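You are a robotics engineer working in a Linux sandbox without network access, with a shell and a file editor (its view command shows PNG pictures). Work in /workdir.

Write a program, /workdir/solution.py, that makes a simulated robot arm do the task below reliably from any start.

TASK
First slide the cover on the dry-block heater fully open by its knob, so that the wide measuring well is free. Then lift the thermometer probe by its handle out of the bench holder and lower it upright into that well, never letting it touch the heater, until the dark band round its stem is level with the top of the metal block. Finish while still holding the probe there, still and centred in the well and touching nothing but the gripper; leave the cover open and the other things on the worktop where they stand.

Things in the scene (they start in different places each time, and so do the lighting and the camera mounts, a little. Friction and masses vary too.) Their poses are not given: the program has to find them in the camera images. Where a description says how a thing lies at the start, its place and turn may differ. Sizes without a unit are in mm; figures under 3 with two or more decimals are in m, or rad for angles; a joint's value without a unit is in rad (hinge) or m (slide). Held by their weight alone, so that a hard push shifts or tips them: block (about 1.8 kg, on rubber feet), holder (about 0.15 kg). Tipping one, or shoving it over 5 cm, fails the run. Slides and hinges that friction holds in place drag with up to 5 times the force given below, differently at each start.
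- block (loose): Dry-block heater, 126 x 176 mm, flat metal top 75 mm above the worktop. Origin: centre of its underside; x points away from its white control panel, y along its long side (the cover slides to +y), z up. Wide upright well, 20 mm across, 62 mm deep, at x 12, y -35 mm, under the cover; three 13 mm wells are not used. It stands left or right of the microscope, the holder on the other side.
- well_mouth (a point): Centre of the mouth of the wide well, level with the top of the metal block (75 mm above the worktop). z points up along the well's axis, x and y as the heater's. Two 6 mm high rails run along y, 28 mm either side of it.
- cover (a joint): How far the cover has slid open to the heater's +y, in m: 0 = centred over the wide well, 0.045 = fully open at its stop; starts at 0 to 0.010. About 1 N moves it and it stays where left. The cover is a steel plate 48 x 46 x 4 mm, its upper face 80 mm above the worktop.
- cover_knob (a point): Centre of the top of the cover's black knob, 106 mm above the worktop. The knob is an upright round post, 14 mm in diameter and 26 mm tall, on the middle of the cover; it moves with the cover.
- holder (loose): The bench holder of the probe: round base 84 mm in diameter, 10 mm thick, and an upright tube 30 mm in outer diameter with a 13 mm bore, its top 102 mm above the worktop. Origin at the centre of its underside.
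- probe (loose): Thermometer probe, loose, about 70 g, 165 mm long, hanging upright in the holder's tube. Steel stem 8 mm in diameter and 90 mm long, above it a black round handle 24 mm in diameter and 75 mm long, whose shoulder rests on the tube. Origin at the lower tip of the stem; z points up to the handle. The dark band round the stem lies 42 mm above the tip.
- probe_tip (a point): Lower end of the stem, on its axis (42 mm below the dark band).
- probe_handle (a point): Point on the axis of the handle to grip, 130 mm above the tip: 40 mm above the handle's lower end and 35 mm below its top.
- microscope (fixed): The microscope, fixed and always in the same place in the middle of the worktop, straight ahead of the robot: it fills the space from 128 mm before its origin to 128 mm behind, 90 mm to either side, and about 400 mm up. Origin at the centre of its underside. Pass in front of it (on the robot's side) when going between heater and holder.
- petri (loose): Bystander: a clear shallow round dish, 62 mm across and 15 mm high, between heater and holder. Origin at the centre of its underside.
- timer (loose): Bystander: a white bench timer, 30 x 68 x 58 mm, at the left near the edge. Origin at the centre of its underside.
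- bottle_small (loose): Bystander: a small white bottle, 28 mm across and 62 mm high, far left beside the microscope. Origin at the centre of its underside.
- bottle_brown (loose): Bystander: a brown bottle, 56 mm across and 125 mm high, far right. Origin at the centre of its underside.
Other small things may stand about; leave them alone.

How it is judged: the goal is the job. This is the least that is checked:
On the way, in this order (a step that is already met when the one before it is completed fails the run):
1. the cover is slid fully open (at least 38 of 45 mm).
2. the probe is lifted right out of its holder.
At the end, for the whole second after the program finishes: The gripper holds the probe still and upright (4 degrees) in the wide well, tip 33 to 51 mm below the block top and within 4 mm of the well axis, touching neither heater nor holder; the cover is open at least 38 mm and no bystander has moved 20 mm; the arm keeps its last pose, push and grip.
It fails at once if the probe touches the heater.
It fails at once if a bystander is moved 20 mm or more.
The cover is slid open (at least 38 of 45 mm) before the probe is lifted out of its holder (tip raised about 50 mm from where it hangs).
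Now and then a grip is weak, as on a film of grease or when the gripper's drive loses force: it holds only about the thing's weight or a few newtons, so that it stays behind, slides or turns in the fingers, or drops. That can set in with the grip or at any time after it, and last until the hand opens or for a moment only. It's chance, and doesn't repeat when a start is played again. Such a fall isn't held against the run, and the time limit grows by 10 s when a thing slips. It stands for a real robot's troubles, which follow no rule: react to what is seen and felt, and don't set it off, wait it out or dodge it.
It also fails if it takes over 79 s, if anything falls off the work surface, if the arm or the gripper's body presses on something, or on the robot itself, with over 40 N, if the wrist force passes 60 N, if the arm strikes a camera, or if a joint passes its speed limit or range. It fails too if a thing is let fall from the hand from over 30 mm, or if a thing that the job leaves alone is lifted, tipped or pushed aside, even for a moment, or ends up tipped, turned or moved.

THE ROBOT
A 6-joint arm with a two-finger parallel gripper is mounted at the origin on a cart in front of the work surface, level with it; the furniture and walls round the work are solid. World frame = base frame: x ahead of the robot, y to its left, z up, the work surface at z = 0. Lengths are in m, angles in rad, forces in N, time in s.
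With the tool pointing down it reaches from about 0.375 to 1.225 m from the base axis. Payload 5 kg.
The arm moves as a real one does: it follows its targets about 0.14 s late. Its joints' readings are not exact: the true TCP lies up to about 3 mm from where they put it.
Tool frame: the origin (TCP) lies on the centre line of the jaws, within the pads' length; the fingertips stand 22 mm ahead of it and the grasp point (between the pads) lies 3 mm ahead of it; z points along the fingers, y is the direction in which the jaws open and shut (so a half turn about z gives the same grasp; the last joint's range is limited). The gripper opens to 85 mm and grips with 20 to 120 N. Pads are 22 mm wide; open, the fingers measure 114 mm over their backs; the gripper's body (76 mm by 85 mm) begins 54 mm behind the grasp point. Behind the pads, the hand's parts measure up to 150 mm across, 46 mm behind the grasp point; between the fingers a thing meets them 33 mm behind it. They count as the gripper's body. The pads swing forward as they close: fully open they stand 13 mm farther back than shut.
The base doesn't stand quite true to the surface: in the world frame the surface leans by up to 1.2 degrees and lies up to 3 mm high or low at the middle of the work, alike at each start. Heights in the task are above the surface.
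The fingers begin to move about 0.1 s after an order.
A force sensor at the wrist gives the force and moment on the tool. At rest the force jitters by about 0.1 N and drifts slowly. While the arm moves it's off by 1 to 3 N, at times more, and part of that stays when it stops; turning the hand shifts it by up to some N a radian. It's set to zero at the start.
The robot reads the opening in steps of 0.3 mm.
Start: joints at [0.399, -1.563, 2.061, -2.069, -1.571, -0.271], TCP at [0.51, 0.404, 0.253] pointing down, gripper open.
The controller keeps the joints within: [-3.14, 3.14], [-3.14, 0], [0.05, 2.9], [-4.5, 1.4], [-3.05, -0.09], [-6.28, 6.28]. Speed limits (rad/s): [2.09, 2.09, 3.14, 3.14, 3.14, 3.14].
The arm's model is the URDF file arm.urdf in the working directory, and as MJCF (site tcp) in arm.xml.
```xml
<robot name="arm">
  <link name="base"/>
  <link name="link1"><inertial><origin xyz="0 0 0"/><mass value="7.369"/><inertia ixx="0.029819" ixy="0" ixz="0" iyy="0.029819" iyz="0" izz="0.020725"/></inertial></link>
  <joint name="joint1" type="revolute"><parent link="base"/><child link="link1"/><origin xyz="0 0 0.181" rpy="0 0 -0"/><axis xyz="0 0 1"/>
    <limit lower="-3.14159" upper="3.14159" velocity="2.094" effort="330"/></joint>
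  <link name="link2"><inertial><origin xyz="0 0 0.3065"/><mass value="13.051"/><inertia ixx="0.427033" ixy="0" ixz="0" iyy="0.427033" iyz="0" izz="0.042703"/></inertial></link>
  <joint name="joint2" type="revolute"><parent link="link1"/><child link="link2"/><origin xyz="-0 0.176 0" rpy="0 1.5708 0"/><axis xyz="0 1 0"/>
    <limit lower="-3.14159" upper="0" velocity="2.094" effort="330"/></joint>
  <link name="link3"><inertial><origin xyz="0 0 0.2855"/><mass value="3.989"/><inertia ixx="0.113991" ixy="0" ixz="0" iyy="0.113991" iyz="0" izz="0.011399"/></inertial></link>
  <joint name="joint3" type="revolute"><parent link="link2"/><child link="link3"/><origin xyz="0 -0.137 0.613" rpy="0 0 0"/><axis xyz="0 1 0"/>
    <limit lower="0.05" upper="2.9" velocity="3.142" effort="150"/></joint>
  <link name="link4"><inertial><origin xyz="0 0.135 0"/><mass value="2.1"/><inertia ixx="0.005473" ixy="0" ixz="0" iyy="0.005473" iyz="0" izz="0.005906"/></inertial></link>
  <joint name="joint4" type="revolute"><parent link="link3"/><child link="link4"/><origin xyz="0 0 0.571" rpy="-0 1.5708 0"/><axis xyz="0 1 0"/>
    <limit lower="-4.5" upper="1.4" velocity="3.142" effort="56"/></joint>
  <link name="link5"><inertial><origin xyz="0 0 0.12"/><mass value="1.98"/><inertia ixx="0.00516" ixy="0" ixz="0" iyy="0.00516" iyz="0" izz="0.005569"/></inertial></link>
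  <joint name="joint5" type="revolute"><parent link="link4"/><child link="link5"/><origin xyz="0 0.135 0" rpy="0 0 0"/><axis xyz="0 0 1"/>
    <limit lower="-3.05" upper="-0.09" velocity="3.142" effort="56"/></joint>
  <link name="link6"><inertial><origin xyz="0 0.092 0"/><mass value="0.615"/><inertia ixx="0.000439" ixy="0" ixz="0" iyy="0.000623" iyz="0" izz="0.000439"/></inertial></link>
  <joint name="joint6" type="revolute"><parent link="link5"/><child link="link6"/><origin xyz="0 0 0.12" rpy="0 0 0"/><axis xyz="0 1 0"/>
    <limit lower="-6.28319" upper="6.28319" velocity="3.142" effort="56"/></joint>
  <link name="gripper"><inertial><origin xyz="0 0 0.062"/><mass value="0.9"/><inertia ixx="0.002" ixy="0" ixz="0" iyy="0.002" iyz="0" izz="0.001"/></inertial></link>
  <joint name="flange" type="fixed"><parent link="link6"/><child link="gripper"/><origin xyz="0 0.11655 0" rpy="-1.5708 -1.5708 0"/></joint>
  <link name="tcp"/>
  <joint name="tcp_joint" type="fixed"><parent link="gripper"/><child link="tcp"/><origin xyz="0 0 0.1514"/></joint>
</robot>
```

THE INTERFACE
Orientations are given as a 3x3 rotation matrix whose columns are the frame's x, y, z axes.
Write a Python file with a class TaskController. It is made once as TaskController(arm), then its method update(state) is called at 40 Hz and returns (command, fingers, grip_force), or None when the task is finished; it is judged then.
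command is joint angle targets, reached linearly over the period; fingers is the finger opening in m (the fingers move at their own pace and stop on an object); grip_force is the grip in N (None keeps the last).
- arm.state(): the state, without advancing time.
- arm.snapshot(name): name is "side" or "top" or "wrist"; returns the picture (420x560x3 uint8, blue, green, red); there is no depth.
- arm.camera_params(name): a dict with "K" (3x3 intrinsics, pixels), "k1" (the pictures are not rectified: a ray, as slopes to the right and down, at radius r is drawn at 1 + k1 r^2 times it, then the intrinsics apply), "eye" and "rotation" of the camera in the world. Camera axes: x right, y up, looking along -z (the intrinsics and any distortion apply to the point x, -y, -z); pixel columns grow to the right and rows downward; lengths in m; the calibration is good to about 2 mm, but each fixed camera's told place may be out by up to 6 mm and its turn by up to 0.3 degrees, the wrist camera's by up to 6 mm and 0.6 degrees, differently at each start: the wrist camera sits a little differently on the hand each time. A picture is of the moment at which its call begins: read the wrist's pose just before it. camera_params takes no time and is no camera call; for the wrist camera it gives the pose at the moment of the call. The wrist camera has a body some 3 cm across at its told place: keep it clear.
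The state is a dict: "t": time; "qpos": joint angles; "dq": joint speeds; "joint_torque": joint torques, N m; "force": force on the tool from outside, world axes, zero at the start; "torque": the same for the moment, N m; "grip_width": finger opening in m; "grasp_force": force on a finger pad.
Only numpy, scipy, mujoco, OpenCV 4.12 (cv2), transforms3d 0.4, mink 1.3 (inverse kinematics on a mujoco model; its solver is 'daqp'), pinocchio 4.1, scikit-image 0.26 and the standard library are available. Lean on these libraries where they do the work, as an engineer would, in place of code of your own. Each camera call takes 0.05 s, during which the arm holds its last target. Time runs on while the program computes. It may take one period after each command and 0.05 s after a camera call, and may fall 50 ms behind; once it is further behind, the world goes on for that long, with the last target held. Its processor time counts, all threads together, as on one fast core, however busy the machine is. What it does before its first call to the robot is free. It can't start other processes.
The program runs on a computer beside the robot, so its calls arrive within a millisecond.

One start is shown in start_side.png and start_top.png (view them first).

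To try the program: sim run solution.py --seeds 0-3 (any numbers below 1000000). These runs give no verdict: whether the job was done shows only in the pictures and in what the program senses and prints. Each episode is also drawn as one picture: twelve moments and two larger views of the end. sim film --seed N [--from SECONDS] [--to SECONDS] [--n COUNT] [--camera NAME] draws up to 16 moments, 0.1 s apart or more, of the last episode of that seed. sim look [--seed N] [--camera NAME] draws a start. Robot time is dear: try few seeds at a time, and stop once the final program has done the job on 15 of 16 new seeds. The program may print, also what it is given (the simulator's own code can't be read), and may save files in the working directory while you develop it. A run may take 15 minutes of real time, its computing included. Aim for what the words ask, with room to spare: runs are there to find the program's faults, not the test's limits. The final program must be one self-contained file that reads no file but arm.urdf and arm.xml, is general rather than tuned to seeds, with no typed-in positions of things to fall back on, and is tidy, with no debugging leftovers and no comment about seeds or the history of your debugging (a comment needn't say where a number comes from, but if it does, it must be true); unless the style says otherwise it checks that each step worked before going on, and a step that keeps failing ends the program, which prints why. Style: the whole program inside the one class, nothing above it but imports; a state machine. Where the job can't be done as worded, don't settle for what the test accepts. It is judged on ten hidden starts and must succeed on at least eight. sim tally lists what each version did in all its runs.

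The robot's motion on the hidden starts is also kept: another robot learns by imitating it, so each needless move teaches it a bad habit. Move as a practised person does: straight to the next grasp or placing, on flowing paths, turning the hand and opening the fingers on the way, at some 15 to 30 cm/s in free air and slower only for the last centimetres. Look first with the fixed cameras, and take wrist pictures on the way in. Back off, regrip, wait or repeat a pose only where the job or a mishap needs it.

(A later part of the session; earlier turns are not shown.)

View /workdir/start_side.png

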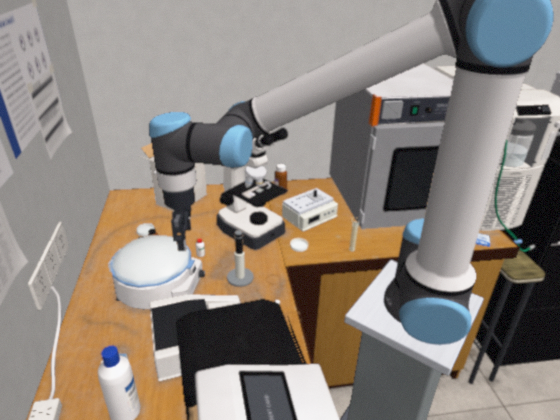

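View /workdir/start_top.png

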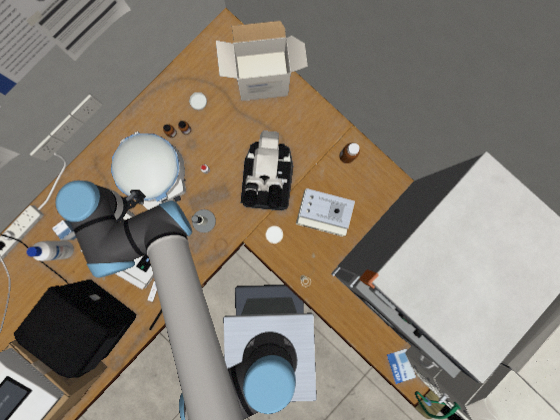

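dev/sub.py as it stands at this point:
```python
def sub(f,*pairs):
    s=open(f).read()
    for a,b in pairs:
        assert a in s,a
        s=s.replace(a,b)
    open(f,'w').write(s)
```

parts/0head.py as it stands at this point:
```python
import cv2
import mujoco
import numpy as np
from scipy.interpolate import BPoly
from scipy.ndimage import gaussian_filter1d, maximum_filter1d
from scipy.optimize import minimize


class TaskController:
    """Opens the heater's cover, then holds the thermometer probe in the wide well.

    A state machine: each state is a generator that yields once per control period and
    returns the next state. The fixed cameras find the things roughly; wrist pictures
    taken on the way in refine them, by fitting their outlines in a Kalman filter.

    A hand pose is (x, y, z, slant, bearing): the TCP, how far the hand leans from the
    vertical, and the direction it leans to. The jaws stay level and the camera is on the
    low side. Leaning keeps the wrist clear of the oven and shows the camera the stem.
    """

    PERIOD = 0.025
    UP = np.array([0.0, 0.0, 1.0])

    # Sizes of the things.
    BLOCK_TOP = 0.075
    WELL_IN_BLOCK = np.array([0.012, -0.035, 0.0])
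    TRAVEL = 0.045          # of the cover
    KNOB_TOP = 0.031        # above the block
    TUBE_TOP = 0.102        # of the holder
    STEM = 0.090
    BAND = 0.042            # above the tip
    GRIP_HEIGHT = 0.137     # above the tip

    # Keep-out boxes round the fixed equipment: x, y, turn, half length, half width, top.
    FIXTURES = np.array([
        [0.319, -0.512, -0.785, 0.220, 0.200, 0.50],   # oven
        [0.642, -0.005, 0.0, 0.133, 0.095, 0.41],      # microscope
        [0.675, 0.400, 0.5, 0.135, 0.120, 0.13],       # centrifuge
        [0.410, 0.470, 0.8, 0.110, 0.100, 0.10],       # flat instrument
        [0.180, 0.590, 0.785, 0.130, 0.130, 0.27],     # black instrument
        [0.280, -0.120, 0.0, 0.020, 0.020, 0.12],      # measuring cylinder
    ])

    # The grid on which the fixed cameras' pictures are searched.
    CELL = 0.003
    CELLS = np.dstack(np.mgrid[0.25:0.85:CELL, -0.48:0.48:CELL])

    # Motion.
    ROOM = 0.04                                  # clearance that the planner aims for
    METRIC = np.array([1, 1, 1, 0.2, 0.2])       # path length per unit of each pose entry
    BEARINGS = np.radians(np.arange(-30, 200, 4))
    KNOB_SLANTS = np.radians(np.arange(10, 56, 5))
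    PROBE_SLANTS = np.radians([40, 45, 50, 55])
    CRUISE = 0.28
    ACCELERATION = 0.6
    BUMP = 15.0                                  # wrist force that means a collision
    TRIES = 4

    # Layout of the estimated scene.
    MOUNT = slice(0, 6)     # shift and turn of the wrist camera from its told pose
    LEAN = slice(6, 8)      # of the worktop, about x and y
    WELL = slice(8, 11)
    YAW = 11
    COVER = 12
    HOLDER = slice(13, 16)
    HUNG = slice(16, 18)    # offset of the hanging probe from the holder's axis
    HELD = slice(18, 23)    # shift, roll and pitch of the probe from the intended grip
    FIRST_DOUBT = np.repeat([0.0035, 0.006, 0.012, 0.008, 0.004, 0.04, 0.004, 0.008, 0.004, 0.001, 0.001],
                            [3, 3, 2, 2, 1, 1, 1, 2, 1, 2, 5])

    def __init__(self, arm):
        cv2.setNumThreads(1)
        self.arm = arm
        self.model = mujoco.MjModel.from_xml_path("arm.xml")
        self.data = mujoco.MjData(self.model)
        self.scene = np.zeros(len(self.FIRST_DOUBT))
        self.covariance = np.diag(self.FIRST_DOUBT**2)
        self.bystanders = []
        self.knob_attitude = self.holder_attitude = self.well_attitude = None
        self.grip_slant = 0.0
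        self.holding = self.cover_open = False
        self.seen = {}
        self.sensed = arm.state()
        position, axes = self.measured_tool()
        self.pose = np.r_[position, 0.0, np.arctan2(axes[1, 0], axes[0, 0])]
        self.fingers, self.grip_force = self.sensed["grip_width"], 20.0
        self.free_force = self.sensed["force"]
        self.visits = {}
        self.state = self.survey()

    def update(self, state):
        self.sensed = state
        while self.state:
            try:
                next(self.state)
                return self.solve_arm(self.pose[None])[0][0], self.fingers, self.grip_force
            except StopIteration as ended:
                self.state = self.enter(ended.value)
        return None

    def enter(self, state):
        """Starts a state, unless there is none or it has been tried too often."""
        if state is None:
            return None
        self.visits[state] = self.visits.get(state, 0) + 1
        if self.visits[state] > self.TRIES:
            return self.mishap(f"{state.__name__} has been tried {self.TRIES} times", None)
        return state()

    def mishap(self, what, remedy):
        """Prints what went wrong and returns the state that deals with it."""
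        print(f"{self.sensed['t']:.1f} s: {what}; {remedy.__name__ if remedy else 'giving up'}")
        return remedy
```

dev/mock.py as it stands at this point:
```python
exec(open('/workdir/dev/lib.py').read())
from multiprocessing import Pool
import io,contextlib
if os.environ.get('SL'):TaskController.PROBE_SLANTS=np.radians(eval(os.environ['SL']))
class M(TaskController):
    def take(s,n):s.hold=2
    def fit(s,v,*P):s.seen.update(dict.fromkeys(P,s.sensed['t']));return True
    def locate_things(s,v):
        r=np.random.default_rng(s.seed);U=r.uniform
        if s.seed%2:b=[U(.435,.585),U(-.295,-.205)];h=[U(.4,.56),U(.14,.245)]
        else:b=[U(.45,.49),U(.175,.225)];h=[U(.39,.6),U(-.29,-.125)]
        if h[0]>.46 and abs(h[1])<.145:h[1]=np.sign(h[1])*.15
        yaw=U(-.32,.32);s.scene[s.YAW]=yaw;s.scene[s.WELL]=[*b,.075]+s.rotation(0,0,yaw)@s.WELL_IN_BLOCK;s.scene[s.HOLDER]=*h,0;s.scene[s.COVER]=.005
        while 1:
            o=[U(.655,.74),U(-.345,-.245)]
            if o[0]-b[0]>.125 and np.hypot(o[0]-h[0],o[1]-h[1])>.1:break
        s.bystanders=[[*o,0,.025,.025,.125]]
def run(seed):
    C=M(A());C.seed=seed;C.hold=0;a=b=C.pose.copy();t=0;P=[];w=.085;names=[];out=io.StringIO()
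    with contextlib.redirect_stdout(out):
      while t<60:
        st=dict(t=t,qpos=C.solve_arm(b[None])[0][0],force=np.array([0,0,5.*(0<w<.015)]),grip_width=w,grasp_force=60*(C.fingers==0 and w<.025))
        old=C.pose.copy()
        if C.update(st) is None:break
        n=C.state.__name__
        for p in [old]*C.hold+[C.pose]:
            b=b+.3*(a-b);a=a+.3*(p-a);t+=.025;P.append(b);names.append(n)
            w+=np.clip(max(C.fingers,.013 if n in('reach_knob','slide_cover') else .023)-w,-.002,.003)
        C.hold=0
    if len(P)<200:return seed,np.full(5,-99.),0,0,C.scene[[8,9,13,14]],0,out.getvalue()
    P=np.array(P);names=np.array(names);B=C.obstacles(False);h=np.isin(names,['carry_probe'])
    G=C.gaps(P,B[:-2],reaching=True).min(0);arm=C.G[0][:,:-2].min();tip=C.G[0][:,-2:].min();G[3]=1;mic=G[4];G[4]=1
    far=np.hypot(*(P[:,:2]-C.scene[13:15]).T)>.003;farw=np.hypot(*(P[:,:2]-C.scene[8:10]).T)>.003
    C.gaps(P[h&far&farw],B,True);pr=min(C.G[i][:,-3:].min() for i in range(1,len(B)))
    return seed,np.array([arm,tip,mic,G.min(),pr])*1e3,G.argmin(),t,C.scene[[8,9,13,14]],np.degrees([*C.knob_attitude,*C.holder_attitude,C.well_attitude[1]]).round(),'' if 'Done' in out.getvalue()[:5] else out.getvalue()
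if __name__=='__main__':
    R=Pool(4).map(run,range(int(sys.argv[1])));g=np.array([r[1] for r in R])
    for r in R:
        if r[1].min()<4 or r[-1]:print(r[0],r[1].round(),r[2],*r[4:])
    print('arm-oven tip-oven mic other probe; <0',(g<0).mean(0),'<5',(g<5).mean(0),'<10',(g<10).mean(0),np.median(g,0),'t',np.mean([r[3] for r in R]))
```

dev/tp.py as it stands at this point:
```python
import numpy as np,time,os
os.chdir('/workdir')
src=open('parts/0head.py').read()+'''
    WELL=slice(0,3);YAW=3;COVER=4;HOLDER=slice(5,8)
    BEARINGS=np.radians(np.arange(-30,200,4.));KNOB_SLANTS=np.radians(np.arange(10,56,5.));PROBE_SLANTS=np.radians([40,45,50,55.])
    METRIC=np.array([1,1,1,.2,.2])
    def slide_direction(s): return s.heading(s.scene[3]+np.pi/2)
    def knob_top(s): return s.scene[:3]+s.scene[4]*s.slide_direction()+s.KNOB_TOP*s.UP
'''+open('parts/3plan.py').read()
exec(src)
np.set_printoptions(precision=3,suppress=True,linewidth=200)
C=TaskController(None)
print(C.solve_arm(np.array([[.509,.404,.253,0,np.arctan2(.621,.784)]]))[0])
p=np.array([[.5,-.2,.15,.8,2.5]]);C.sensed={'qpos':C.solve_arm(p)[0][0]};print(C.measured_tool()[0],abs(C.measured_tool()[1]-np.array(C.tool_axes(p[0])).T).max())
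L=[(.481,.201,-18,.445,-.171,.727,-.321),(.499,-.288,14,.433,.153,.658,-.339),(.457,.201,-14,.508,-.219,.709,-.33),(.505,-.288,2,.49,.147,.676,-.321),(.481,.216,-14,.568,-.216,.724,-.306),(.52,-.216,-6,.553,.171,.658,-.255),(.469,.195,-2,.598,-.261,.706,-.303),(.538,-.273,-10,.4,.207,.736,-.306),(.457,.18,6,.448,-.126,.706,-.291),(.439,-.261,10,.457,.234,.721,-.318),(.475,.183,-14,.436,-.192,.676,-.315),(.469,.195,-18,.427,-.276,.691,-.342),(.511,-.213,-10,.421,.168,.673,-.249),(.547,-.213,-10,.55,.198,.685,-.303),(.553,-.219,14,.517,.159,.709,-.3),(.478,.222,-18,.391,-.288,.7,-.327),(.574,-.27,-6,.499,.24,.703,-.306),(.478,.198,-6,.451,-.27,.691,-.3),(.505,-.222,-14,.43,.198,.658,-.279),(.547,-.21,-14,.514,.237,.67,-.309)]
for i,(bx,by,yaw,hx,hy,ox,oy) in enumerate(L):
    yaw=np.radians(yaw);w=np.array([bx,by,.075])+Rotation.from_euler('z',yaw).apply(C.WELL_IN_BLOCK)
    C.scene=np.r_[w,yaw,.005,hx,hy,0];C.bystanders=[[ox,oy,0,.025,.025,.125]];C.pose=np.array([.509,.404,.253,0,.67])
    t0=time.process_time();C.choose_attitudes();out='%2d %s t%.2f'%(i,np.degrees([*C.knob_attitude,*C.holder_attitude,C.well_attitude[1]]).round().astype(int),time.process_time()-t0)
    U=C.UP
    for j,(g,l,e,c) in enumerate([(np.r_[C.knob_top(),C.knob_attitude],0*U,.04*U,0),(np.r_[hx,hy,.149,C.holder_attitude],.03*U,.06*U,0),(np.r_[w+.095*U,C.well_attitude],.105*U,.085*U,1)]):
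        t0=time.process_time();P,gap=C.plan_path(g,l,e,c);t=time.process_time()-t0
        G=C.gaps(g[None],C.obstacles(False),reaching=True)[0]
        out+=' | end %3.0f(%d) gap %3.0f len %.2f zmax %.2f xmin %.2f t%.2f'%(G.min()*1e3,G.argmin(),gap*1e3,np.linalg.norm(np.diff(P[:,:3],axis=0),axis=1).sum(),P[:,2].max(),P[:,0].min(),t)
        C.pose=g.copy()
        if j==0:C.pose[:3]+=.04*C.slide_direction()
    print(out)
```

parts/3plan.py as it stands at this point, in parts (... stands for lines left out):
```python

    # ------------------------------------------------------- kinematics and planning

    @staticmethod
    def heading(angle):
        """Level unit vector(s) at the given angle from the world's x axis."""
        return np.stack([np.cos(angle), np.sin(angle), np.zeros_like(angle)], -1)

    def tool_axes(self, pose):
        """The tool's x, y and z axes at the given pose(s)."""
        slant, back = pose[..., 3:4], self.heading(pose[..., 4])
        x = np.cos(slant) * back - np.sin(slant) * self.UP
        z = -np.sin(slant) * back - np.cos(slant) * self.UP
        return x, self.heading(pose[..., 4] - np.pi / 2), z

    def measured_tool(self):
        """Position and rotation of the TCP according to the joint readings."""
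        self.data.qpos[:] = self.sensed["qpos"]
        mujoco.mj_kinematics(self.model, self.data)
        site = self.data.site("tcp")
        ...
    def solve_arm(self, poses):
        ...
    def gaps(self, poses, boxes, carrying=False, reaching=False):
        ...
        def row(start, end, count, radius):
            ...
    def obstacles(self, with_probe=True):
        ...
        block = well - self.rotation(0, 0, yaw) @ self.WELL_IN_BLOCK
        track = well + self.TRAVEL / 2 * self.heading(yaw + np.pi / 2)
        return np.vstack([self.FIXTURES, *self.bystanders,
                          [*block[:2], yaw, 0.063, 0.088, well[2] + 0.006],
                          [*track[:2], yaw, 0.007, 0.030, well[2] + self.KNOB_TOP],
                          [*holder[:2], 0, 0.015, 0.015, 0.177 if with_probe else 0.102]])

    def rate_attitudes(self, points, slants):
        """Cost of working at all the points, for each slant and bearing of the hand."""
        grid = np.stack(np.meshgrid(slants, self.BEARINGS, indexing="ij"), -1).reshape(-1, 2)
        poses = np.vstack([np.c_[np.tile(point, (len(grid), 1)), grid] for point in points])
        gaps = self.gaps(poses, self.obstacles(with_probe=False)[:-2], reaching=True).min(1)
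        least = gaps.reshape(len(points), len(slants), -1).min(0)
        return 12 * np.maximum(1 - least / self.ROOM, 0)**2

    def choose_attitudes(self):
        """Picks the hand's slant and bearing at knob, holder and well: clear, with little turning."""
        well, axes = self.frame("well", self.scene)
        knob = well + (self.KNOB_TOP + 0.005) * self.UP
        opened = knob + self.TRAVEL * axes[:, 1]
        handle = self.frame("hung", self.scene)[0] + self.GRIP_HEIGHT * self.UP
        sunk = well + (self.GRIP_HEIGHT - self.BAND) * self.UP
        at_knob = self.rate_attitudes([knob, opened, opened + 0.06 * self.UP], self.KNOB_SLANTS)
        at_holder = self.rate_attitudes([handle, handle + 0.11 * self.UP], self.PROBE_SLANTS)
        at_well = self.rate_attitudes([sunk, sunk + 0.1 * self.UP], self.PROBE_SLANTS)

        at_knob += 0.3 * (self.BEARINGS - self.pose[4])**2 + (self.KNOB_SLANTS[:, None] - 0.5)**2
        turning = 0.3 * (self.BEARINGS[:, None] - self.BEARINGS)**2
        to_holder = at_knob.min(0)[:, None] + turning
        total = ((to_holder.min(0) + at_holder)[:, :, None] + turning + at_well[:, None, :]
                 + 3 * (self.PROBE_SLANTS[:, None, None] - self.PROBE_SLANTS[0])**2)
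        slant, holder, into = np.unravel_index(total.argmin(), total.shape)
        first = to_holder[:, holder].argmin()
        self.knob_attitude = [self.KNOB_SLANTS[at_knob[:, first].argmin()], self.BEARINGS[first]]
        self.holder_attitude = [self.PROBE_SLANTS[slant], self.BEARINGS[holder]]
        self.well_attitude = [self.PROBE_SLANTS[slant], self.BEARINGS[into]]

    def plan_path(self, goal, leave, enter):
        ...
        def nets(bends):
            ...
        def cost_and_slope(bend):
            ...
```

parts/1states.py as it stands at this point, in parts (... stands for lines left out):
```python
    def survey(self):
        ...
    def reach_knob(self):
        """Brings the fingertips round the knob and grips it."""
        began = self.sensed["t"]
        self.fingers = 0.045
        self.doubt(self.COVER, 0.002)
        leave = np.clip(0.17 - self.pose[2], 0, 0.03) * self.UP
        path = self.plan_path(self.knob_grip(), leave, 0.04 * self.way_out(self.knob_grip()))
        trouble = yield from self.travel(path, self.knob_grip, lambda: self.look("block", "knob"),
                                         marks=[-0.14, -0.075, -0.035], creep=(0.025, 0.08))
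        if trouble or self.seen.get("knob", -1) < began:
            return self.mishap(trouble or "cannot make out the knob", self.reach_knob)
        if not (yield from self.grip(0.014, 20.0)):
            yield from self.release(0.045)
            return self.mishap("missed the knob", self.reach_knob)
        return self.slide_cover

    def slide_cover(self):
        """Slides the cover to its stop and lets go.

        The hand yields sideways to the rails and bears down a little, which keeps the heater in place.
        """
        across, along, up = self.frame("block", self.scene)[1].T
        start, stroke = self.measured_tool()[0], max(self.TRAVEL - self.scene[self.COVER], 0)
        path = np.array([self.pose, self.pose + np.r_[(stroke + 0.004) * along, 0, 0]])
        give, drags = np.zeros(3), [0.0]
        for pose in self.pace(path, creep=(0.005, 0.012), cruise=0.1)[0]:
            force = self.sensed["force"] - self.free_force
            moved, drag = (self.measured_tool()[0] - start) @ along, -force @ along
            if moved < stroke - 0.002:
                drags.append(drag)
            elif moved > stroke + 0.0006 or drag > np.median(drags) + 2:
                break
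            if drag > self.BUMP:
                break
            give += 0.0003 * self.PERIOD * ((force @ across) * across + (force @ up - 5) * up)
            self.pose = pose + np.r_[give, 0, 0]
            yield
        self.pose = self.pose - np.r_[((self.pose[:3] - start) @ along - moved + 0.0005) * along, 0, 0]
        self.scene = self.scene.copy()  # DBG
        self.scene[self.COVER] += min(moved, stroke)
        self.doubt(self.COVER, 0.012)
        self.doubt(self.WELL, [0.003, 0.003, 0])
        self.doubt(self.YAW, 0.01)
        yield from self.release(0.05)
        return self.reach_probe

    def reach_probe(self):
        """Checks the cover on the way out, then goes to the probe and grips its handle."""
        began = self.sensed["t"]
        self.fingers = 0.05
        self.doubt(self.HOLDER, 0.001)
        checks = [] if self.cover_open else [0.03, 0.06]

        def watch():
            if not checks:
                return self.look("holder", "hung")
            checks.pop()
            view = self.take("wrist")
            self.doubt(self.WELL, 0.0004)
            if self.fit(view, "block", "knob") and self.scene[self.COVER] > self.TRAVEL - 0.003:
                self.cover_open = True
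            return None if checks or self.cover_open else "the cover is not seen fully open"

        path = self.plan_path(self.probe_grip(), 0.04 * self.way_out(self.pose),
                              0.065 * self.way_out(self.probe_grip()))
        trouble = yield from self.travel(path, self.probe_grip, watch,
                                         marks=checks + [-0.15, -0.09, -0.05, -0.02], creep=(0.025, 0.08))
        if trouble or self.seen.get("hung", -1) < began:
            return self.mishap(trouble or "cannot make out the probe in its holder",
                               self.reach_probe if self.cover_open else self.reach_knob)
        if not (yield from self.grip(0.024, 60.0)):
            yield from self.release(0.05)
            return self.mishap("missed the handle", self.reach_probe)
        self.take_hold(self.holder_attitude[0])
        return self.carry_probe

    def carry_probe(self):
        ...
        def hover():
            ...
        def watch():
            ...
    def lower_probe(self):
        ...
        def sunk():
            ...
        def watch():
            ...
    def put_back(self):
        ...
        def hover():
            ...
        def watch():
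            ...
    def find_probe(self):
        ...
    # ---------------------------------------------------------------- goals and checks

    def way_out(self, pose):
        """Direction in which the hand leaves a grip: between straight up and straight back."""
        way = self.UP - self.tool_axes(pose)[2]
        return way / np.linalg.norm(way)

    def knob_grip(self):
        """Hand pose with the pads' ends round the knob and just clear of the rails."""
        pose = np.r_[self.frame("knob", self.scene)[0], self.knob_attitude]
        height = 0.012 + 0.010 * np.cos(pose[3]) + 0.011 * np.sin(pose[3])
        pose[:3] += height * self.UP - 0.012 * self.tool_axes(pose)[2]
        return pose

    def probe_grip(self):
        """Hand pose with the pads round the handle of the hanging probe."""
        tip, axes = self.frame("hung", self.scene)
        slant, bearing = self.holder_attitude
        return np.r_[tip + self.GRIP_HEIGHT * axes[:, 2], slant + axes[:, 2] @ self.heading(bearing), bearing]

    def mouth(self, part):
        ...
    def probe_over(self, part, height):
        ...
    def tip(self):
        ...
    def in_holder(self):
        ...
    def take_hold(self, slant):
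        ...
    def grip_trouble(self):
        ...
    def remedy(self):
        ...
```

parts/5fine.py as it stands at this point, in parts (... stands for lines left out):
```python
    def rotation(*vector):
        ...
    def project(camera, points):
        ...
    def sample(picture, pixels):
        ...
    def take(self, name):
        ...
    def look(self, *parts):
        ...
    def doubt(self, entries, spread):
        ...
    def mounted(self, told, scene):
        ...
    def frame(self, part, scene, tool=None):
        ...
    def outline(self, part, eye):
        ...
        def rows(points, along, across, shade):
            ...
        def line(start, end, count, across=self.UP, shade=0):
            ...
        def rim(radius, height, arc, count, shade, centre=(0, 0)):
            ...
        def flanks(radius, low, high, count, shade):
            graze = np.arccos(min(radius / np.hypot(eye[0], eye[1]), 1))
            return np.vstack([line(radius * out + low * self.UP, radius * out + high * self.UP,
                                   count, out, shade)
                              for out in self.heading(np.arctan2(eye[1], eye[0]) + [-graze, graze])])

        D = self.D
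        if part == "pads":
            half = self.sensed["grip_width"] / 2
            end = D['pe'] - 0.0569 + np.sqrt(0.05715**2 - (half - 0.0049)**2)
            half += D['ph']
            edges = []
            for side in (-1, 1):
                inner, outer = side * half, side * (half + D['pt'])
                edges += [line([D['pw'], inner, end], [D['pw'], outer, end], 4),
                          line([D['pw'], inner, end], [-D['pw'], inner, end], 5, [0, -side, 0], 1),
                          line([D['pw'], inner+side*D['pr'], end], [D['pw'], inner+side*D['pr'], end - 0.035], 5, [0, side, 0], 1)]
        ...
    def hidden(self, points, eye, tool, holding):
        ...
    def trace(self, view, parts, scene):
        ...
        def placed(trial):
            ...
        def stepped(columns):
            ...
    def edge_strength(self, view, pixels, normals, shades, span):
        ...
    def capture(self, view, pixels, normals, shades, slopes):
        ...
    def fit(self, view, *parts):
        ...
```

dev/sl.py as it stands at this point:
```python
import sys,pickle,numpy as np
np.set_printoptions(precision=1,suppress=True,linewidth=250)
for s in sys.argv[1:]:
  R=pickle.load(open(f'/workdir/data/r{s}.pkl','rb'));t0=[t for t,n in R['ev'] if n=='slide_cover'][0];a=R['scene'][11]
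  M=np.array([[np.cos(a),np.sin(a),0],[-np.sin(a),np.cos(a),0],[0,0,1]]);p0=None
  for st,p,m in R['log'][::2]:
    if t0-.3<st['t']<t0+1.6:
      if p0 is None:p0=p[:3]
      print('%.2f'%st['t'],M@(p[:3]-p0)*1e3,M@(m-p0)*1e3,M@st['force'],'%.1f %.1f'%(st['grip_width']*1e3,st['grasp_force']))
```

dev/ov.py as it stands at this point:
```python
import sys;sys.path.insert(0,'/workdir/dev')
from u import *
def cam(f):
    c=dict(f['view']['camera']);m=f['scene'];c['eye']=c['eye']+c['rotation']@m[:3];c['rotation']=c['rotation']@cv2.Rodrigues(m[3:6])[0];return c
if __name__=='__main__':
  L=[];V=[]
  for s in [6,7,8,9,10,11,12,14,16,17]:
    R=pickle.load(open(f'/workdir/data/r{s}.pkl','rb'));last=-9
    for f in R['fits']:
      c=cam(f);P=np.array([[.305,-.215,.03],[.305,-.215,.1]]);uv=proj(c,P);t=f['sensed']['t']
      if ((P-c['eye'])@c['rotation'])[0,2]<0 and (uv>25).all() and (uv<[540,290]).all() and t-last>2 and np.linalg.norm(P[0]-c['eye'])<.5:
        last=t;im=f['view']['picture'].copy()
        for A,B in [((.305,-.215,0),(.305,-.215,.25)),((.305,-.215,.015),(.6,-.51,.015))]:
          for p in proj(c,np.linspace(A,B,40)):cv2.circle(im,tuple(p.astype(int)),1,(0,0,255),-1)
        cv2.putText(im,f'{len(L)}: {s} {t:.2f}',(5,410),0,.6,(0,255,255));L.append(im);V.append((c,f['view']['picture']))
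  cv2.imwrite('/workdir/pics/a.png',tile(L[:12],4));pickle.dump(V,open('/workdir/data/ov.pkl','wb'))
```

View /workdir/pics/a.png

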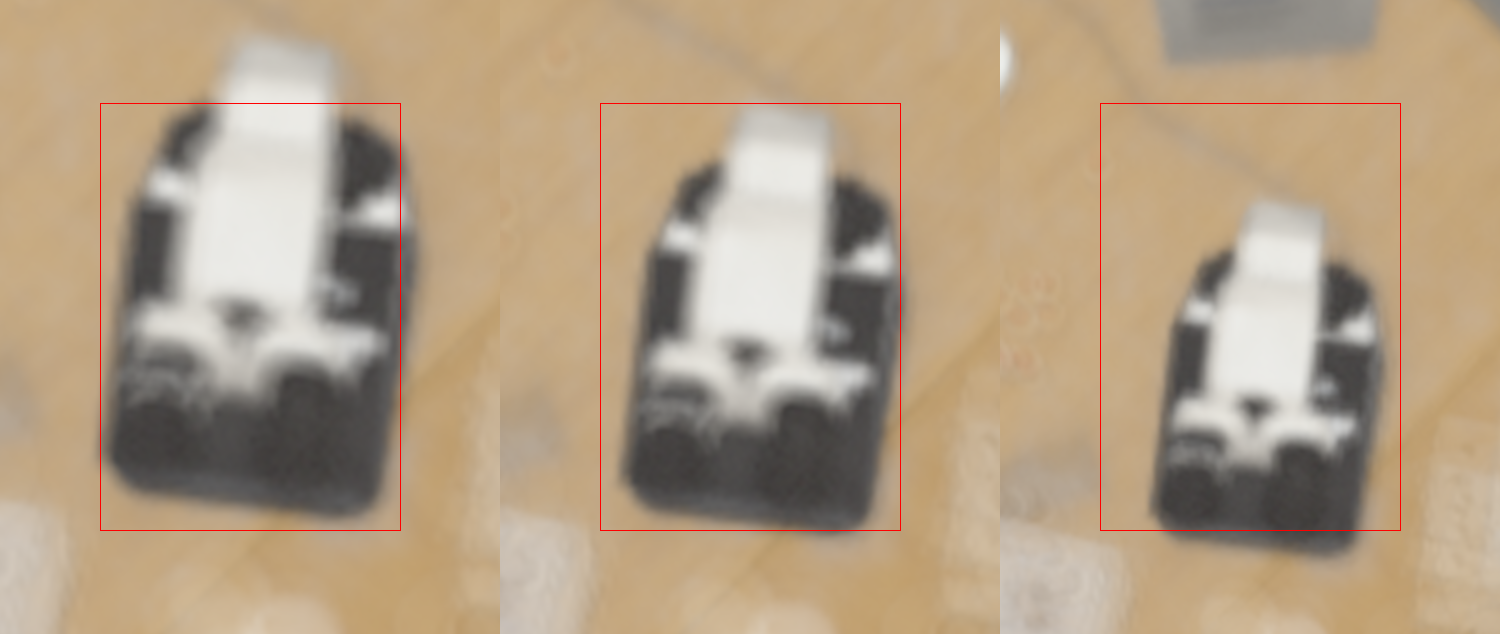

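```bash
cd /workdir; sed -i 's/\[0.642, -0.005, 0.0, 0.133, 0.095, 0.41\],   /[0.652, -0.008, -0.105, 0.131, 0.091, 0.41],/' parts/0head.py
sed -i "s/if len(P)<200:/if 'carry_probe' not in names:/" dev/mock.py
export OMP_NUM_THREADS=1; time python3 dev/mock.py 300 | cut -c1-200 | tail -70;  SL='[35,40,45,50,55,60,65,70]' python3 dev/mock.py 300 | tail -1
```

```text
9.6 s: missed the knob; reach_knob
9.6 s: reach_knob has been tried 4 times; giving up

289 [-99. -99. -99. -99. -99.] 0 [ 0.582 -0.317  0.447  0.161] 0 4.5 s: missed the knob; reach_knob
7.0 s: missed the knob; reach_knob
9.5 s: missed the knob; reach_knob
12.0 s: missed the knob; reach_knob
12.0 s: reach_knob has been tried 4 times; giving up

290 [-99. -99. -99. -99. -99.] 0 [ 0.479  0.15   0.462 -0.269] 0 2.3 s: missed the knob; reach_knob
4.6 s: missed the knob; reach_knob
6.9 s: missed the knob; reach_knob
9.2 s: missed the knob; reach_knob
9.2 s: reach_knob has been tried 4 times; giving up

291 [-99. -99. -99. -99. -99.] 0 [ 0.477 -0.286  0.519  0.15 ] 0 4.0 s: missed the knob; reach_knob
6.4 s: missed the knob; reach_knob
8.7 s: missed the knob; reach_knob
11.1 s: missed the knob; reach_knob
11.1 s: reach_knob has been tried 4 times; giving up

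292 [-99. -99. -99. -99. -99.] 0 [ 0.486  0.174  0.544 -0.15 ] 0 2.1 s: missed the knob; reach_knob
4.5 s: missed the knob; reach_knob
6.9 s: missed the knob; reach_knob
9.2 s: missed the knob; reach_knob
9.2 s: reach_knob has been tried 4 times; giving up

293 [-99. -99. -99. -99. -99.] 0 [ 0.56  -0.25   0.448  0.165] 0 4.4 s: missed the knob; reach_knob
6.6 s: missed the knob; reach_knob
8.7 s: missed the knob; reach_knob
10.8 s: missed the knob; reach_knob
10.8 s: reach_knob has been tried 4 times; giving up

294 [-99. -99. -99. -99. -99.] 0 [ 0.484  0.166  0.524 -0.236] 0 2.4 s: missed the knob; reach_knob
4.5 s: missed the knob; reach_knob
6.6 s: missed the knob; reach_knob
8.7 s: missed the knob; reach_knob
8.7 s: reach_knob has been tried 4 times; giving up

295 [-99. -99. -99. -99. -99.] 0 [ 0.461 -0.326  0.554  0.235] 0 4.6 s: missed the knob; reach_knob
7.5 s: missed the knob; reach_knob
10.3 s: missed the knob; reach_knob
13.2 s: missed the knob; reach_knob
13.2 s: reach_knob has been tried 4 times; giving up

296 [-99. -99. -99. -99. -99.] 0 [ 0.487  0.164  0.448 -0.268] 0 2.2 s: missed the knob; reach_knob
4.5 s: missed the knob; reach_knob
6.8 s: missed the knob; reach_knob
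9.1 s: missed the knob; reach_knob
9.1 s: reach_knob has been tried 4 times; giving up

297 [-99. -99. -99. -99. -99.] 0 [ 0.45  -0.307  0.448  0.172] 0 4.0 s: missed the knob; reach_knob
6.8 s: missed the knob; reach_knob
9.7 s: missed the knob; reach_knob
12.5 s: missed the knob; reach_knob
12.5 s: reach_knob has been tried 4 times; giving up

298 [-99. -99. -99. -99. -99.] 0 [ 0.484  0.172  0.486 -0.15 ] 0 2.5 s: missed the knob; reach_knob
4.8 s: missed the knob; reach_knob
7.0 s: missed the knob; reach_knob
9.3 s: missed the knob; reach_knob
9.3 s: reach_knob has been tried 4 times; giving up

299 [-99. -99. -99. -99. -99.] 0 [ 0.557 -0.294  0.404  0.216] 0 4.4 s: missed the knob; reach_knob
6.8 s: missed the knob; reach_knob
9.1 s: missed the knob; reach_knob
11.4 s: missed the knob; reach_knob
11.4 s: reach_knob has been tried 4 times; giving up

arm-oven tip-oven mic other probe; <0 [1. 1. 1. 1. 1.] <5 [1. 1. 1. 1. 1.] <10 [1. 1. 1. 1. 1.] [-99. -99. -99. -99. -99.] t 0.0
arm-oven tip-oven mic other probe; <0 [1. 1. 1. 1. 1.] <5 [1. 1. 1. 1. 1.] <10 [1. 1. 1. 1. 1.] [-99. -99. -99. -99. -99.] t 0.0

real	0m35.863s
user	2m13.286s
sys	0m0.672s
```

```bash
cd /workdir; sed -i "s/C.fingers==0 and w<.025/C.fingers==0 and (w<.0131 or C.cover_open and w<.0231)/" dev/mock.py
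export OMP_NUM_THREADS=1; time python3 dev/mock.py 400 | cut -c1-200 | tail -70;  SL='[35,40,45,50,55,60,65,70]' python3 dev/mock.py 400 | tail -1
```

```text
0 [ -6.  -8. -12.  41.  19.] 5 [ 0.494  0.157  0.399 -0.287] [20. 70. 50. 30. 78.] 
14 [ -5. 143.   7.  49.  17.] 5 [ 0.498  0.159  0.538 -0.148] [ 30. 118.  40. 194. 174.] 
25 [  8.   5.  -0. -10.  19.] 9 [ 0.46  -0.332  0.435  0.179] [55. 22. 50. 62. 34.] 
83 [ 9. 28. 28. -0. 19.] 8 [ 0.491 -0.327  0.501  0.172] [ 55. 114.  50.  98.  26.] 
149 [21. 18.  6.  1. 20.] 9 [ 0.458 -0.307  0.435  0.218] [55. 14. 55. 78. 22.] 
156 [11.  4. 13. 46. 18.] 5 [ 0.462  0.139  0.41  -0.278] [30. 82. 40. 78. 78.] 
176 [-14.  94.   2.  52.  18.] 10 [ 0.505  0.151  0.586 -0.147] [ 30. 118.  50. 198. 130.] 
192 [-2. -4. -8. 54. 18.] 5 [ 0.498  0.175  0.392 -0.274] [15. 54. 40. 66. 78.] 
220 [ -5. 109.   5.  50.  17.] 5 [ 0.494  0.148  0.578 -0.15 ] [ 30. 118.  45. 198. 150.] 
235 [15. 45.  2. 16. 19.] 9 [ 0.53  -0.32   0.411  0.151] [35. 22. 45. 62. 22.] 
288 [-15. 107.   1.  41.  18.] 0 [ 0.484  0.157  0.583 -0.145] [ 30. 118.  50. 198. 170.] 
346 [ 8.  7.  4. 46. 16.] 5 [ 0.467  0.17   0.407 -0.271] [20. 58. 40. 74. 74.] 
377 [29. 43. 30.  1. 21.] 9 [ 0.488 -0.299  0.436  0.162] [55.  6. 55. 62. 14.] 
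378 [13.  4.  5. 39. 21.] 5 [ 0.478  0.145  0.42  -0.289] [25. 78. 55. 22. 74.] 
arm-oven tip-oven mic other probe; <0 [0.015 0.005 0.007 0.005 0.   ] <5 [0.015 0.01  0.025 0.01  0.   ] <10 [0.025 0.028 0.068 0.025 0.   ] [34.712 78.665 30.46  36.942 17.629] t 13.21906250000012
arm-oven tip-oven mic other probe; <0 [0.013 0.005 0.005 0.005 0.   ] <5 [0.025 0.01  0.02  0.01  0.   ] <10 [0.043 0.028 0.06  0.025 0.   ] [34.306 81.991 30.789 37.429 17.791] t 13.19412500000012

real	0m58.381s
user	3m34.022s
sys	0m1.064s
```

```bash
cd /workdir; python3 - <<'E'
import sys;sys.path.insert(0,'dev')
from sub import sub
s=open('parts/3plan.py').read()
a=s.index('    def rate_attitudes');b=s.index('        at_knob += ')
s=s[:a]+'''    def rate_attitudes(self, slants, poses_for):
        """Cost of being short of room, for each slant and bearing of the hand.

        poses_for gives, for an array of attitudes, a list of the pose arrays to check.
        """
        attitudes = np.stack(np.meshgrid(slants, self.BEARINGS, indexing="ij"), -1).reshape(-1, 2)
        gaps = self.gaps(np.vstack(poses_for(attitudes)), self.obstacles()[:-2], reaching=True)
        least = gaps.min(1).reshape(-1, len(slants), len(self.BEARINGS)).min(0)
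        return 12 * np.maximum(1 - least / self.ROOM, 0)**2

    def choose_attitudes(self):
        """Picks the hand's slant and bearing at knob, holder and well: clear, with little turning."""
        well, axes = self.frame("well", self.scene)

        def knob_poses(attitudes):
            shut = self.knob_grip(attitudes)
            opened = self.moved(shut, (self.TRAVEL - self.scene[self.COVER]) * axes[:, 1])
            return [self.moved(pose, back * self.way_out(pose))
                    for pose in (shut, opened) for back in (0, self.KNOB_RUN_IN)]

        def holder_poses(attitudes):
            grip = self.posed(self.frame("hung", self.scene)[0] + self.GRIP_HEIGHT * self.UP, attitudes)
            return [grip, self.moved(grip, 0.11 * self.UP),
                    self.moved(grip, self.PROBE_RUN_IN * self.way_out(grip))]

        def well_poses(attitudes):
            sunk = self.posed(well + (self.GRIP_HEIGHT - self.BAND) * self.UP, attitudes)
            return [sunk, self.moved(sunk, 0.1 * self.UP)]

        at_knob = self.rate_attitudes(self.KNOB_SLANTS, knob_poses)
        at_holder = self.rate_attitudes(self.PROBE_SLANTS, holder_poses)
        at_well = self.rate_attitudes(self.PROBE_SLANTS, well_poses)
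'''+s[b:]
s=s.replace('''    def tool_axes(self''','''    @staticmethod
    def posed(position, attitude):
        """Pose(s) at a position, with the given slant and bearing."""
        return np.concatenate([np.broadcast_to(position, (*np.shape(attitude)[:-1], 3)), attitude], -1)

    @staticmethod
    def moved(pose, offset):
        """Pose(s) shifted without turning."""
        return np.concatenate([pose[..., :3] + offset, pose[..., 3:]], -1)

    def tool_axes(self''')
open('parts/3plan.py','w').write(s)
s=open('parts/1states.py').read()
a=s.index('    def knob_grip');b=s.index('    def probe_grip')
s=s[:a]+'''    def knob_grip(self, attitude):
        """Hand pose(s) with the pads' ends round the knob and just clear of the rails."""
        pose = self.posed(self.frame("knob", self.scene)[0], attitude)
        height = 0.012 + 0.010 * np.cos(pose[..., 3:4]) + 0.011 * np.sin(pose[..., 3:4])
        return self.moved(pose, height * self.UP - 0.012 * self.tool_axes(pose)[2])

'''+s[b:]
open('parts/1states.py','w').write(s)
sub('parts/1states.py',("way / np.linalg.norm(way)","way / np.linalg.norm(way, axis=-1, keepdims=True)"),
('''grips it."""
        began''','''grips it."""
        def goal():
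            return self.knob_grip(self.knob_attitude)

        began'''),("self.plan_path(self.knob_grip(), leave, 0.04 * self.way_out(self.knob_grip()))","self.plan_path(goal(), leave, self.KNOB_RUN_IN * self.way_out(goal()))"),("path, self.knob_grip, lambda","path, goal, lambda"),
("0.04 * self.way_out(self.pose)","self.KNOB_RUN_IN * self.way_out(self.pose)"),("0.065 * self.way_out","self.PROBE_RUN_IN * self.way_out"),
("self.pose + np.r_[(stroke + 0.004) * along, 0, 0]","self.moved(self.pose, (stroke + 0.004) * along)"),("pose + np.r_[give, 0, 0]","self.moved(pose, give)"),
("self.pose - np.r_[((self.pose[:3] - start) @ along - moved + 0.0005) * along, 0, 0]","self.moved(self.pose, (moved - 0.0005 - (self.pose[:3] - start) @ along) * along)"))
s=open('parts/1states.py').read()
a=s.index('    def slide_cover');b=s.index('    def reach_probe')
import re
s=s[:a]+re.sub(r'(?<!\.)\bmoved\b','slid',s[a:b])+s[b:]
open('parts/1states.py','w').write(s)
sub('parts/0head.py',("np.arange(-30, 200, 4)","np.arange(-42, 224, 4)"),("    KNOB_OPENING = 0.036\n    PROBE_OPENING = 0.044\n","    KNOB_OPENING, PROBE_OPENING = 0.036, 0.044   # of the fingers on the way in\n    KNOB_RUN_IN, PROBE_RUN_IN = 0.04, 0.06       # straight stretch before a grip\n"))
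sub('parts/5fine.py',("""                          line([D['pw'], inner, end], [-D['pw'], inner, end], 5, [0, -side, 0], 1),
""","""                          line([D['pw'], inner, end], skyline, 5, [0, -side, 0], 1),
"""),("""                edges += [line([D['pw'], inner, end], [D['pw'], outer""","""                skyline = [-D['pw'], inner, end] if side * eye[1] < half else [D['pw'], inner, end - 0.03]
                edges += [line([D['pw'], inner, end], [D['pw'], outer"""))
E
export OMP_NUM_THREADS=1; python3 dev/mock.py 400 | cut -c1-200 | tail -70
cat > dev/st.py <<'E'
import sys,pickle,numpy as np,cv2
np.set_printoptions(precision=1,suppress=True,linewidth=250)
I=[]
for s in sys.argv[1:]:
  try:R=pickle.load(open(f'/workdir/data/r{s}.pkl','rb'))
  except: continue
  F=R['fits'];t0=R['ev'][1][0]
  A=[f['scene'] for f in F if f['sensed']['t']<t0][-1];B=[f['scene'] for f in F if f['sensed']['t']>t0][1]
  H=[f for f in F if f['parts']==('held',)]
  print(s,'heater',(B-A)[8:10]*1e3,'cover %.1f'%(B[12]*1e3),'slip',np.array([f['scene'][20] for f in H])*1e3,'pitch',np.array([f['scene'][22] for f in H[1:]][::3])*1e3,'bad',[('+'.join(f['parts']),round(f['sensed']['t'],1),(f['matched']*100).astype(int).tolist()) for f in F if not f['ok']],'minheld %.2f'%min([f['matched'][0] for f in H]+[1]))
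  t=np.array([l[0]['t'] for l in R['log']]);p=np.array([l[2] for l in R['log']]);v=np.linalg.norm(np.diff(p,axis=0),axis=1)/np.diff(t)
  im=np.full((200,1500,3),255,np.uint8)
  for y in(.15,.3):cv2.line(im,(0,int(195-y*500)),(1500,int(195-y*500)),(200,200,200))
  cv2.polylines(im,[np.c_[t[1:]*85,195-v*500].astype(np.int32)],False,(200,0,0),1,16);I.append(im)
cv2.imwrite('/workdir/pics/a.png',np.vstack(I[:5]))
E
python3 dev/st.py $(seq 8 19) 0 3 4 5 6 7
```

View /workdir/pics/a.png

```text
0 [-3. -9.  0. 46. 18.] 5 [ 0.494  0.157  0.399 -0.287] [20. 66. 40. 70. 82.] 
25 [ 2.  5.  7. 10. 20.] 8 [ 0.46  -0.332  0.435  0.179] [55. 98. 50. 66. 34.] 
156 [11.  4. 13. 49. 18.] 5 [ 0.462  0.139  0.41  -0.278] [25. 74. 40. 78. 78.] 
192 [ 9. -5.  5. 54. 18.] 5 [ 0.498  0.175  0.392 -0.274] [15. 58. 40. 70. 78.] 
378 [13.  4.  5. 39. 18.] 5 [ 0.478  0.145  0.42  -0.289] [25. 74. 55. 22. 74.] 
arm-oven tip-oven mic other probe; <0 [0.003 0.005 0.    0.    0.   ] <5 [0.005 0.01  0.007 0.003 0.   ] <10 [0.015 0.028 0.015 0.005 0.   ] [32.45  78.136 32.462 37.727 17.594] t 13.121625000000117
8 heater [-0.5  0.7] cover 44.8 slip [0.6 0.6 0.5 0.5 0.5 0.5 0.5 0.5 0.5] pitch [ 1.1 -1.2 -1.6] bad [] minheld 0.84
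9 heater [-0.6  1.3] cover 44.7 slip [0.2 0.3 0.3 0.3 0.3 0.2 0.3 0.2 0.2] pitch [10.7 10.1 14.6] bad [] minheld 0.72
10 heater [-0.1  0.2] cover 44.9 slip [ 0.1  0.  -0.  -0.  -0.  -0.  -0.  -0.   0. ] pitch [3.7 3.1 4.6] bad [] minheld 0.90
11 heater [-0.8  1.8] cover 44.3 slip [1.6 1.5 1.5 1.5 1.5 1.5 1.4 1.4 1.5 1.5] pitch [-3.3 -6.7 -6.6] bad [('block+well', 10.0, [90, 20])] minheld 0.87
12 heater [-0.3  0.4] cover 45.0 slip [-0.  -0.2 -0.2 -0.2 -0.3 -0.2 -0.2 -0.2 -0.2] pitch [-3.9 -2.5 -3.2] bad [] minheld 0.86
13 heater [-0.3  0.2] cover 44.9 slip [-0.2 -0.1 -0.1 -0.1 -0.1 -0.2 -0.1 -0.2 -0.2] pitch [7.5 3.5 4.8] bad [] minheld 0.93
14 heater [-1.   0.6] cover 45.1 slip [ 0.   0.   0.  -0.1 -0.1 -0.  -0.1 -0.1 -0. ] pitch [6.7 4.  5.1] bad [] minheld 0.75
16 heater [-0.4  0.3] cover 45.0 slip [-0.2 -0.1 -0.2 -0.2 -0.2 -0.2 -0.3 -0.3 -0.2] pitch [ 1.5  0.  -0.5] bad [] minheld 0.91
17 heater [-0.5 -0.1] cover 45.0 slip [ 0.   0.1  0.1  0.   0.   0.   0.  -0.  -0. ] pitch [3.6 1.5 4. ] bad [] minheld 0.78
18 heater [-1.   0.9] cover 45.0 slip [-0.5 -3.9 -3.9 -4.  -4.  -4.  -4.  -4.  -3.9] pitch [-6.7 -6.1 -6.8] bad [] minheld 0.93
19 heater [-0.5  1.1] cover 44.1 slip [1.2 1.3 1.3 1.3 1.1 1.1 1.1 1.1 1.1] pitch [-2.8 -2.7 -5.4] bad [('holder+hung', 7.9, [54, 69]), ('holder+hung', 8.1, [50, 62])] minheld 0.85
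0 heater [-0.2  0.4] cover 45.0 slip [-0.4 -0.3 -0.3 -0.3 -0.3 -0.3 -0.3 -0.3 -0.3] pitch [-3.1  0.3  0.4] bad [] minheld 0.89
3 heater [-0.3  0.8] cover 45.1 slip [-0.7 -0.6 -0.6 -0.7 -0.7 -0.7 -0.7 -0.7 -0.7] pitch [7.  7.7 9.7] bad [] minheld 0.73
4 heater [0.1 0.3] cover 45.2 slip [-0.8 -0.6 -0.5 -0.5 -0.6 -0.6 -0.6 -0.6 -0.6] pitch [7.  7.9 9.1] bad [] minheld 0.82
5 heater [1.  6.3] cover 45.1 slip [-0.3 -0.5 -0.4 -0.4 -0.4 -0.4 -0.3 -0.3 -0.3] pitch [-1.7  3.5  4.3] bad [] minheld 0.90
6 heater [-0.1  0.6] cover 45.0 slip [-0.5 -0.4 -0.4 -0.4 -0.4 -0.4 -0.4 -0.4 -0.4] pitch [-5.9 -1.7 -1.6] bad [] minheld 0.93
7 heater [0.2 0.9] cover 45.2 slip [-0.6 -0.6 -0.6 -0.6 -0.6 -0.5 -0.5 -0.5 -0.5] pitch [4.5 7.6 7.7] bad [] minheld 0.85
```

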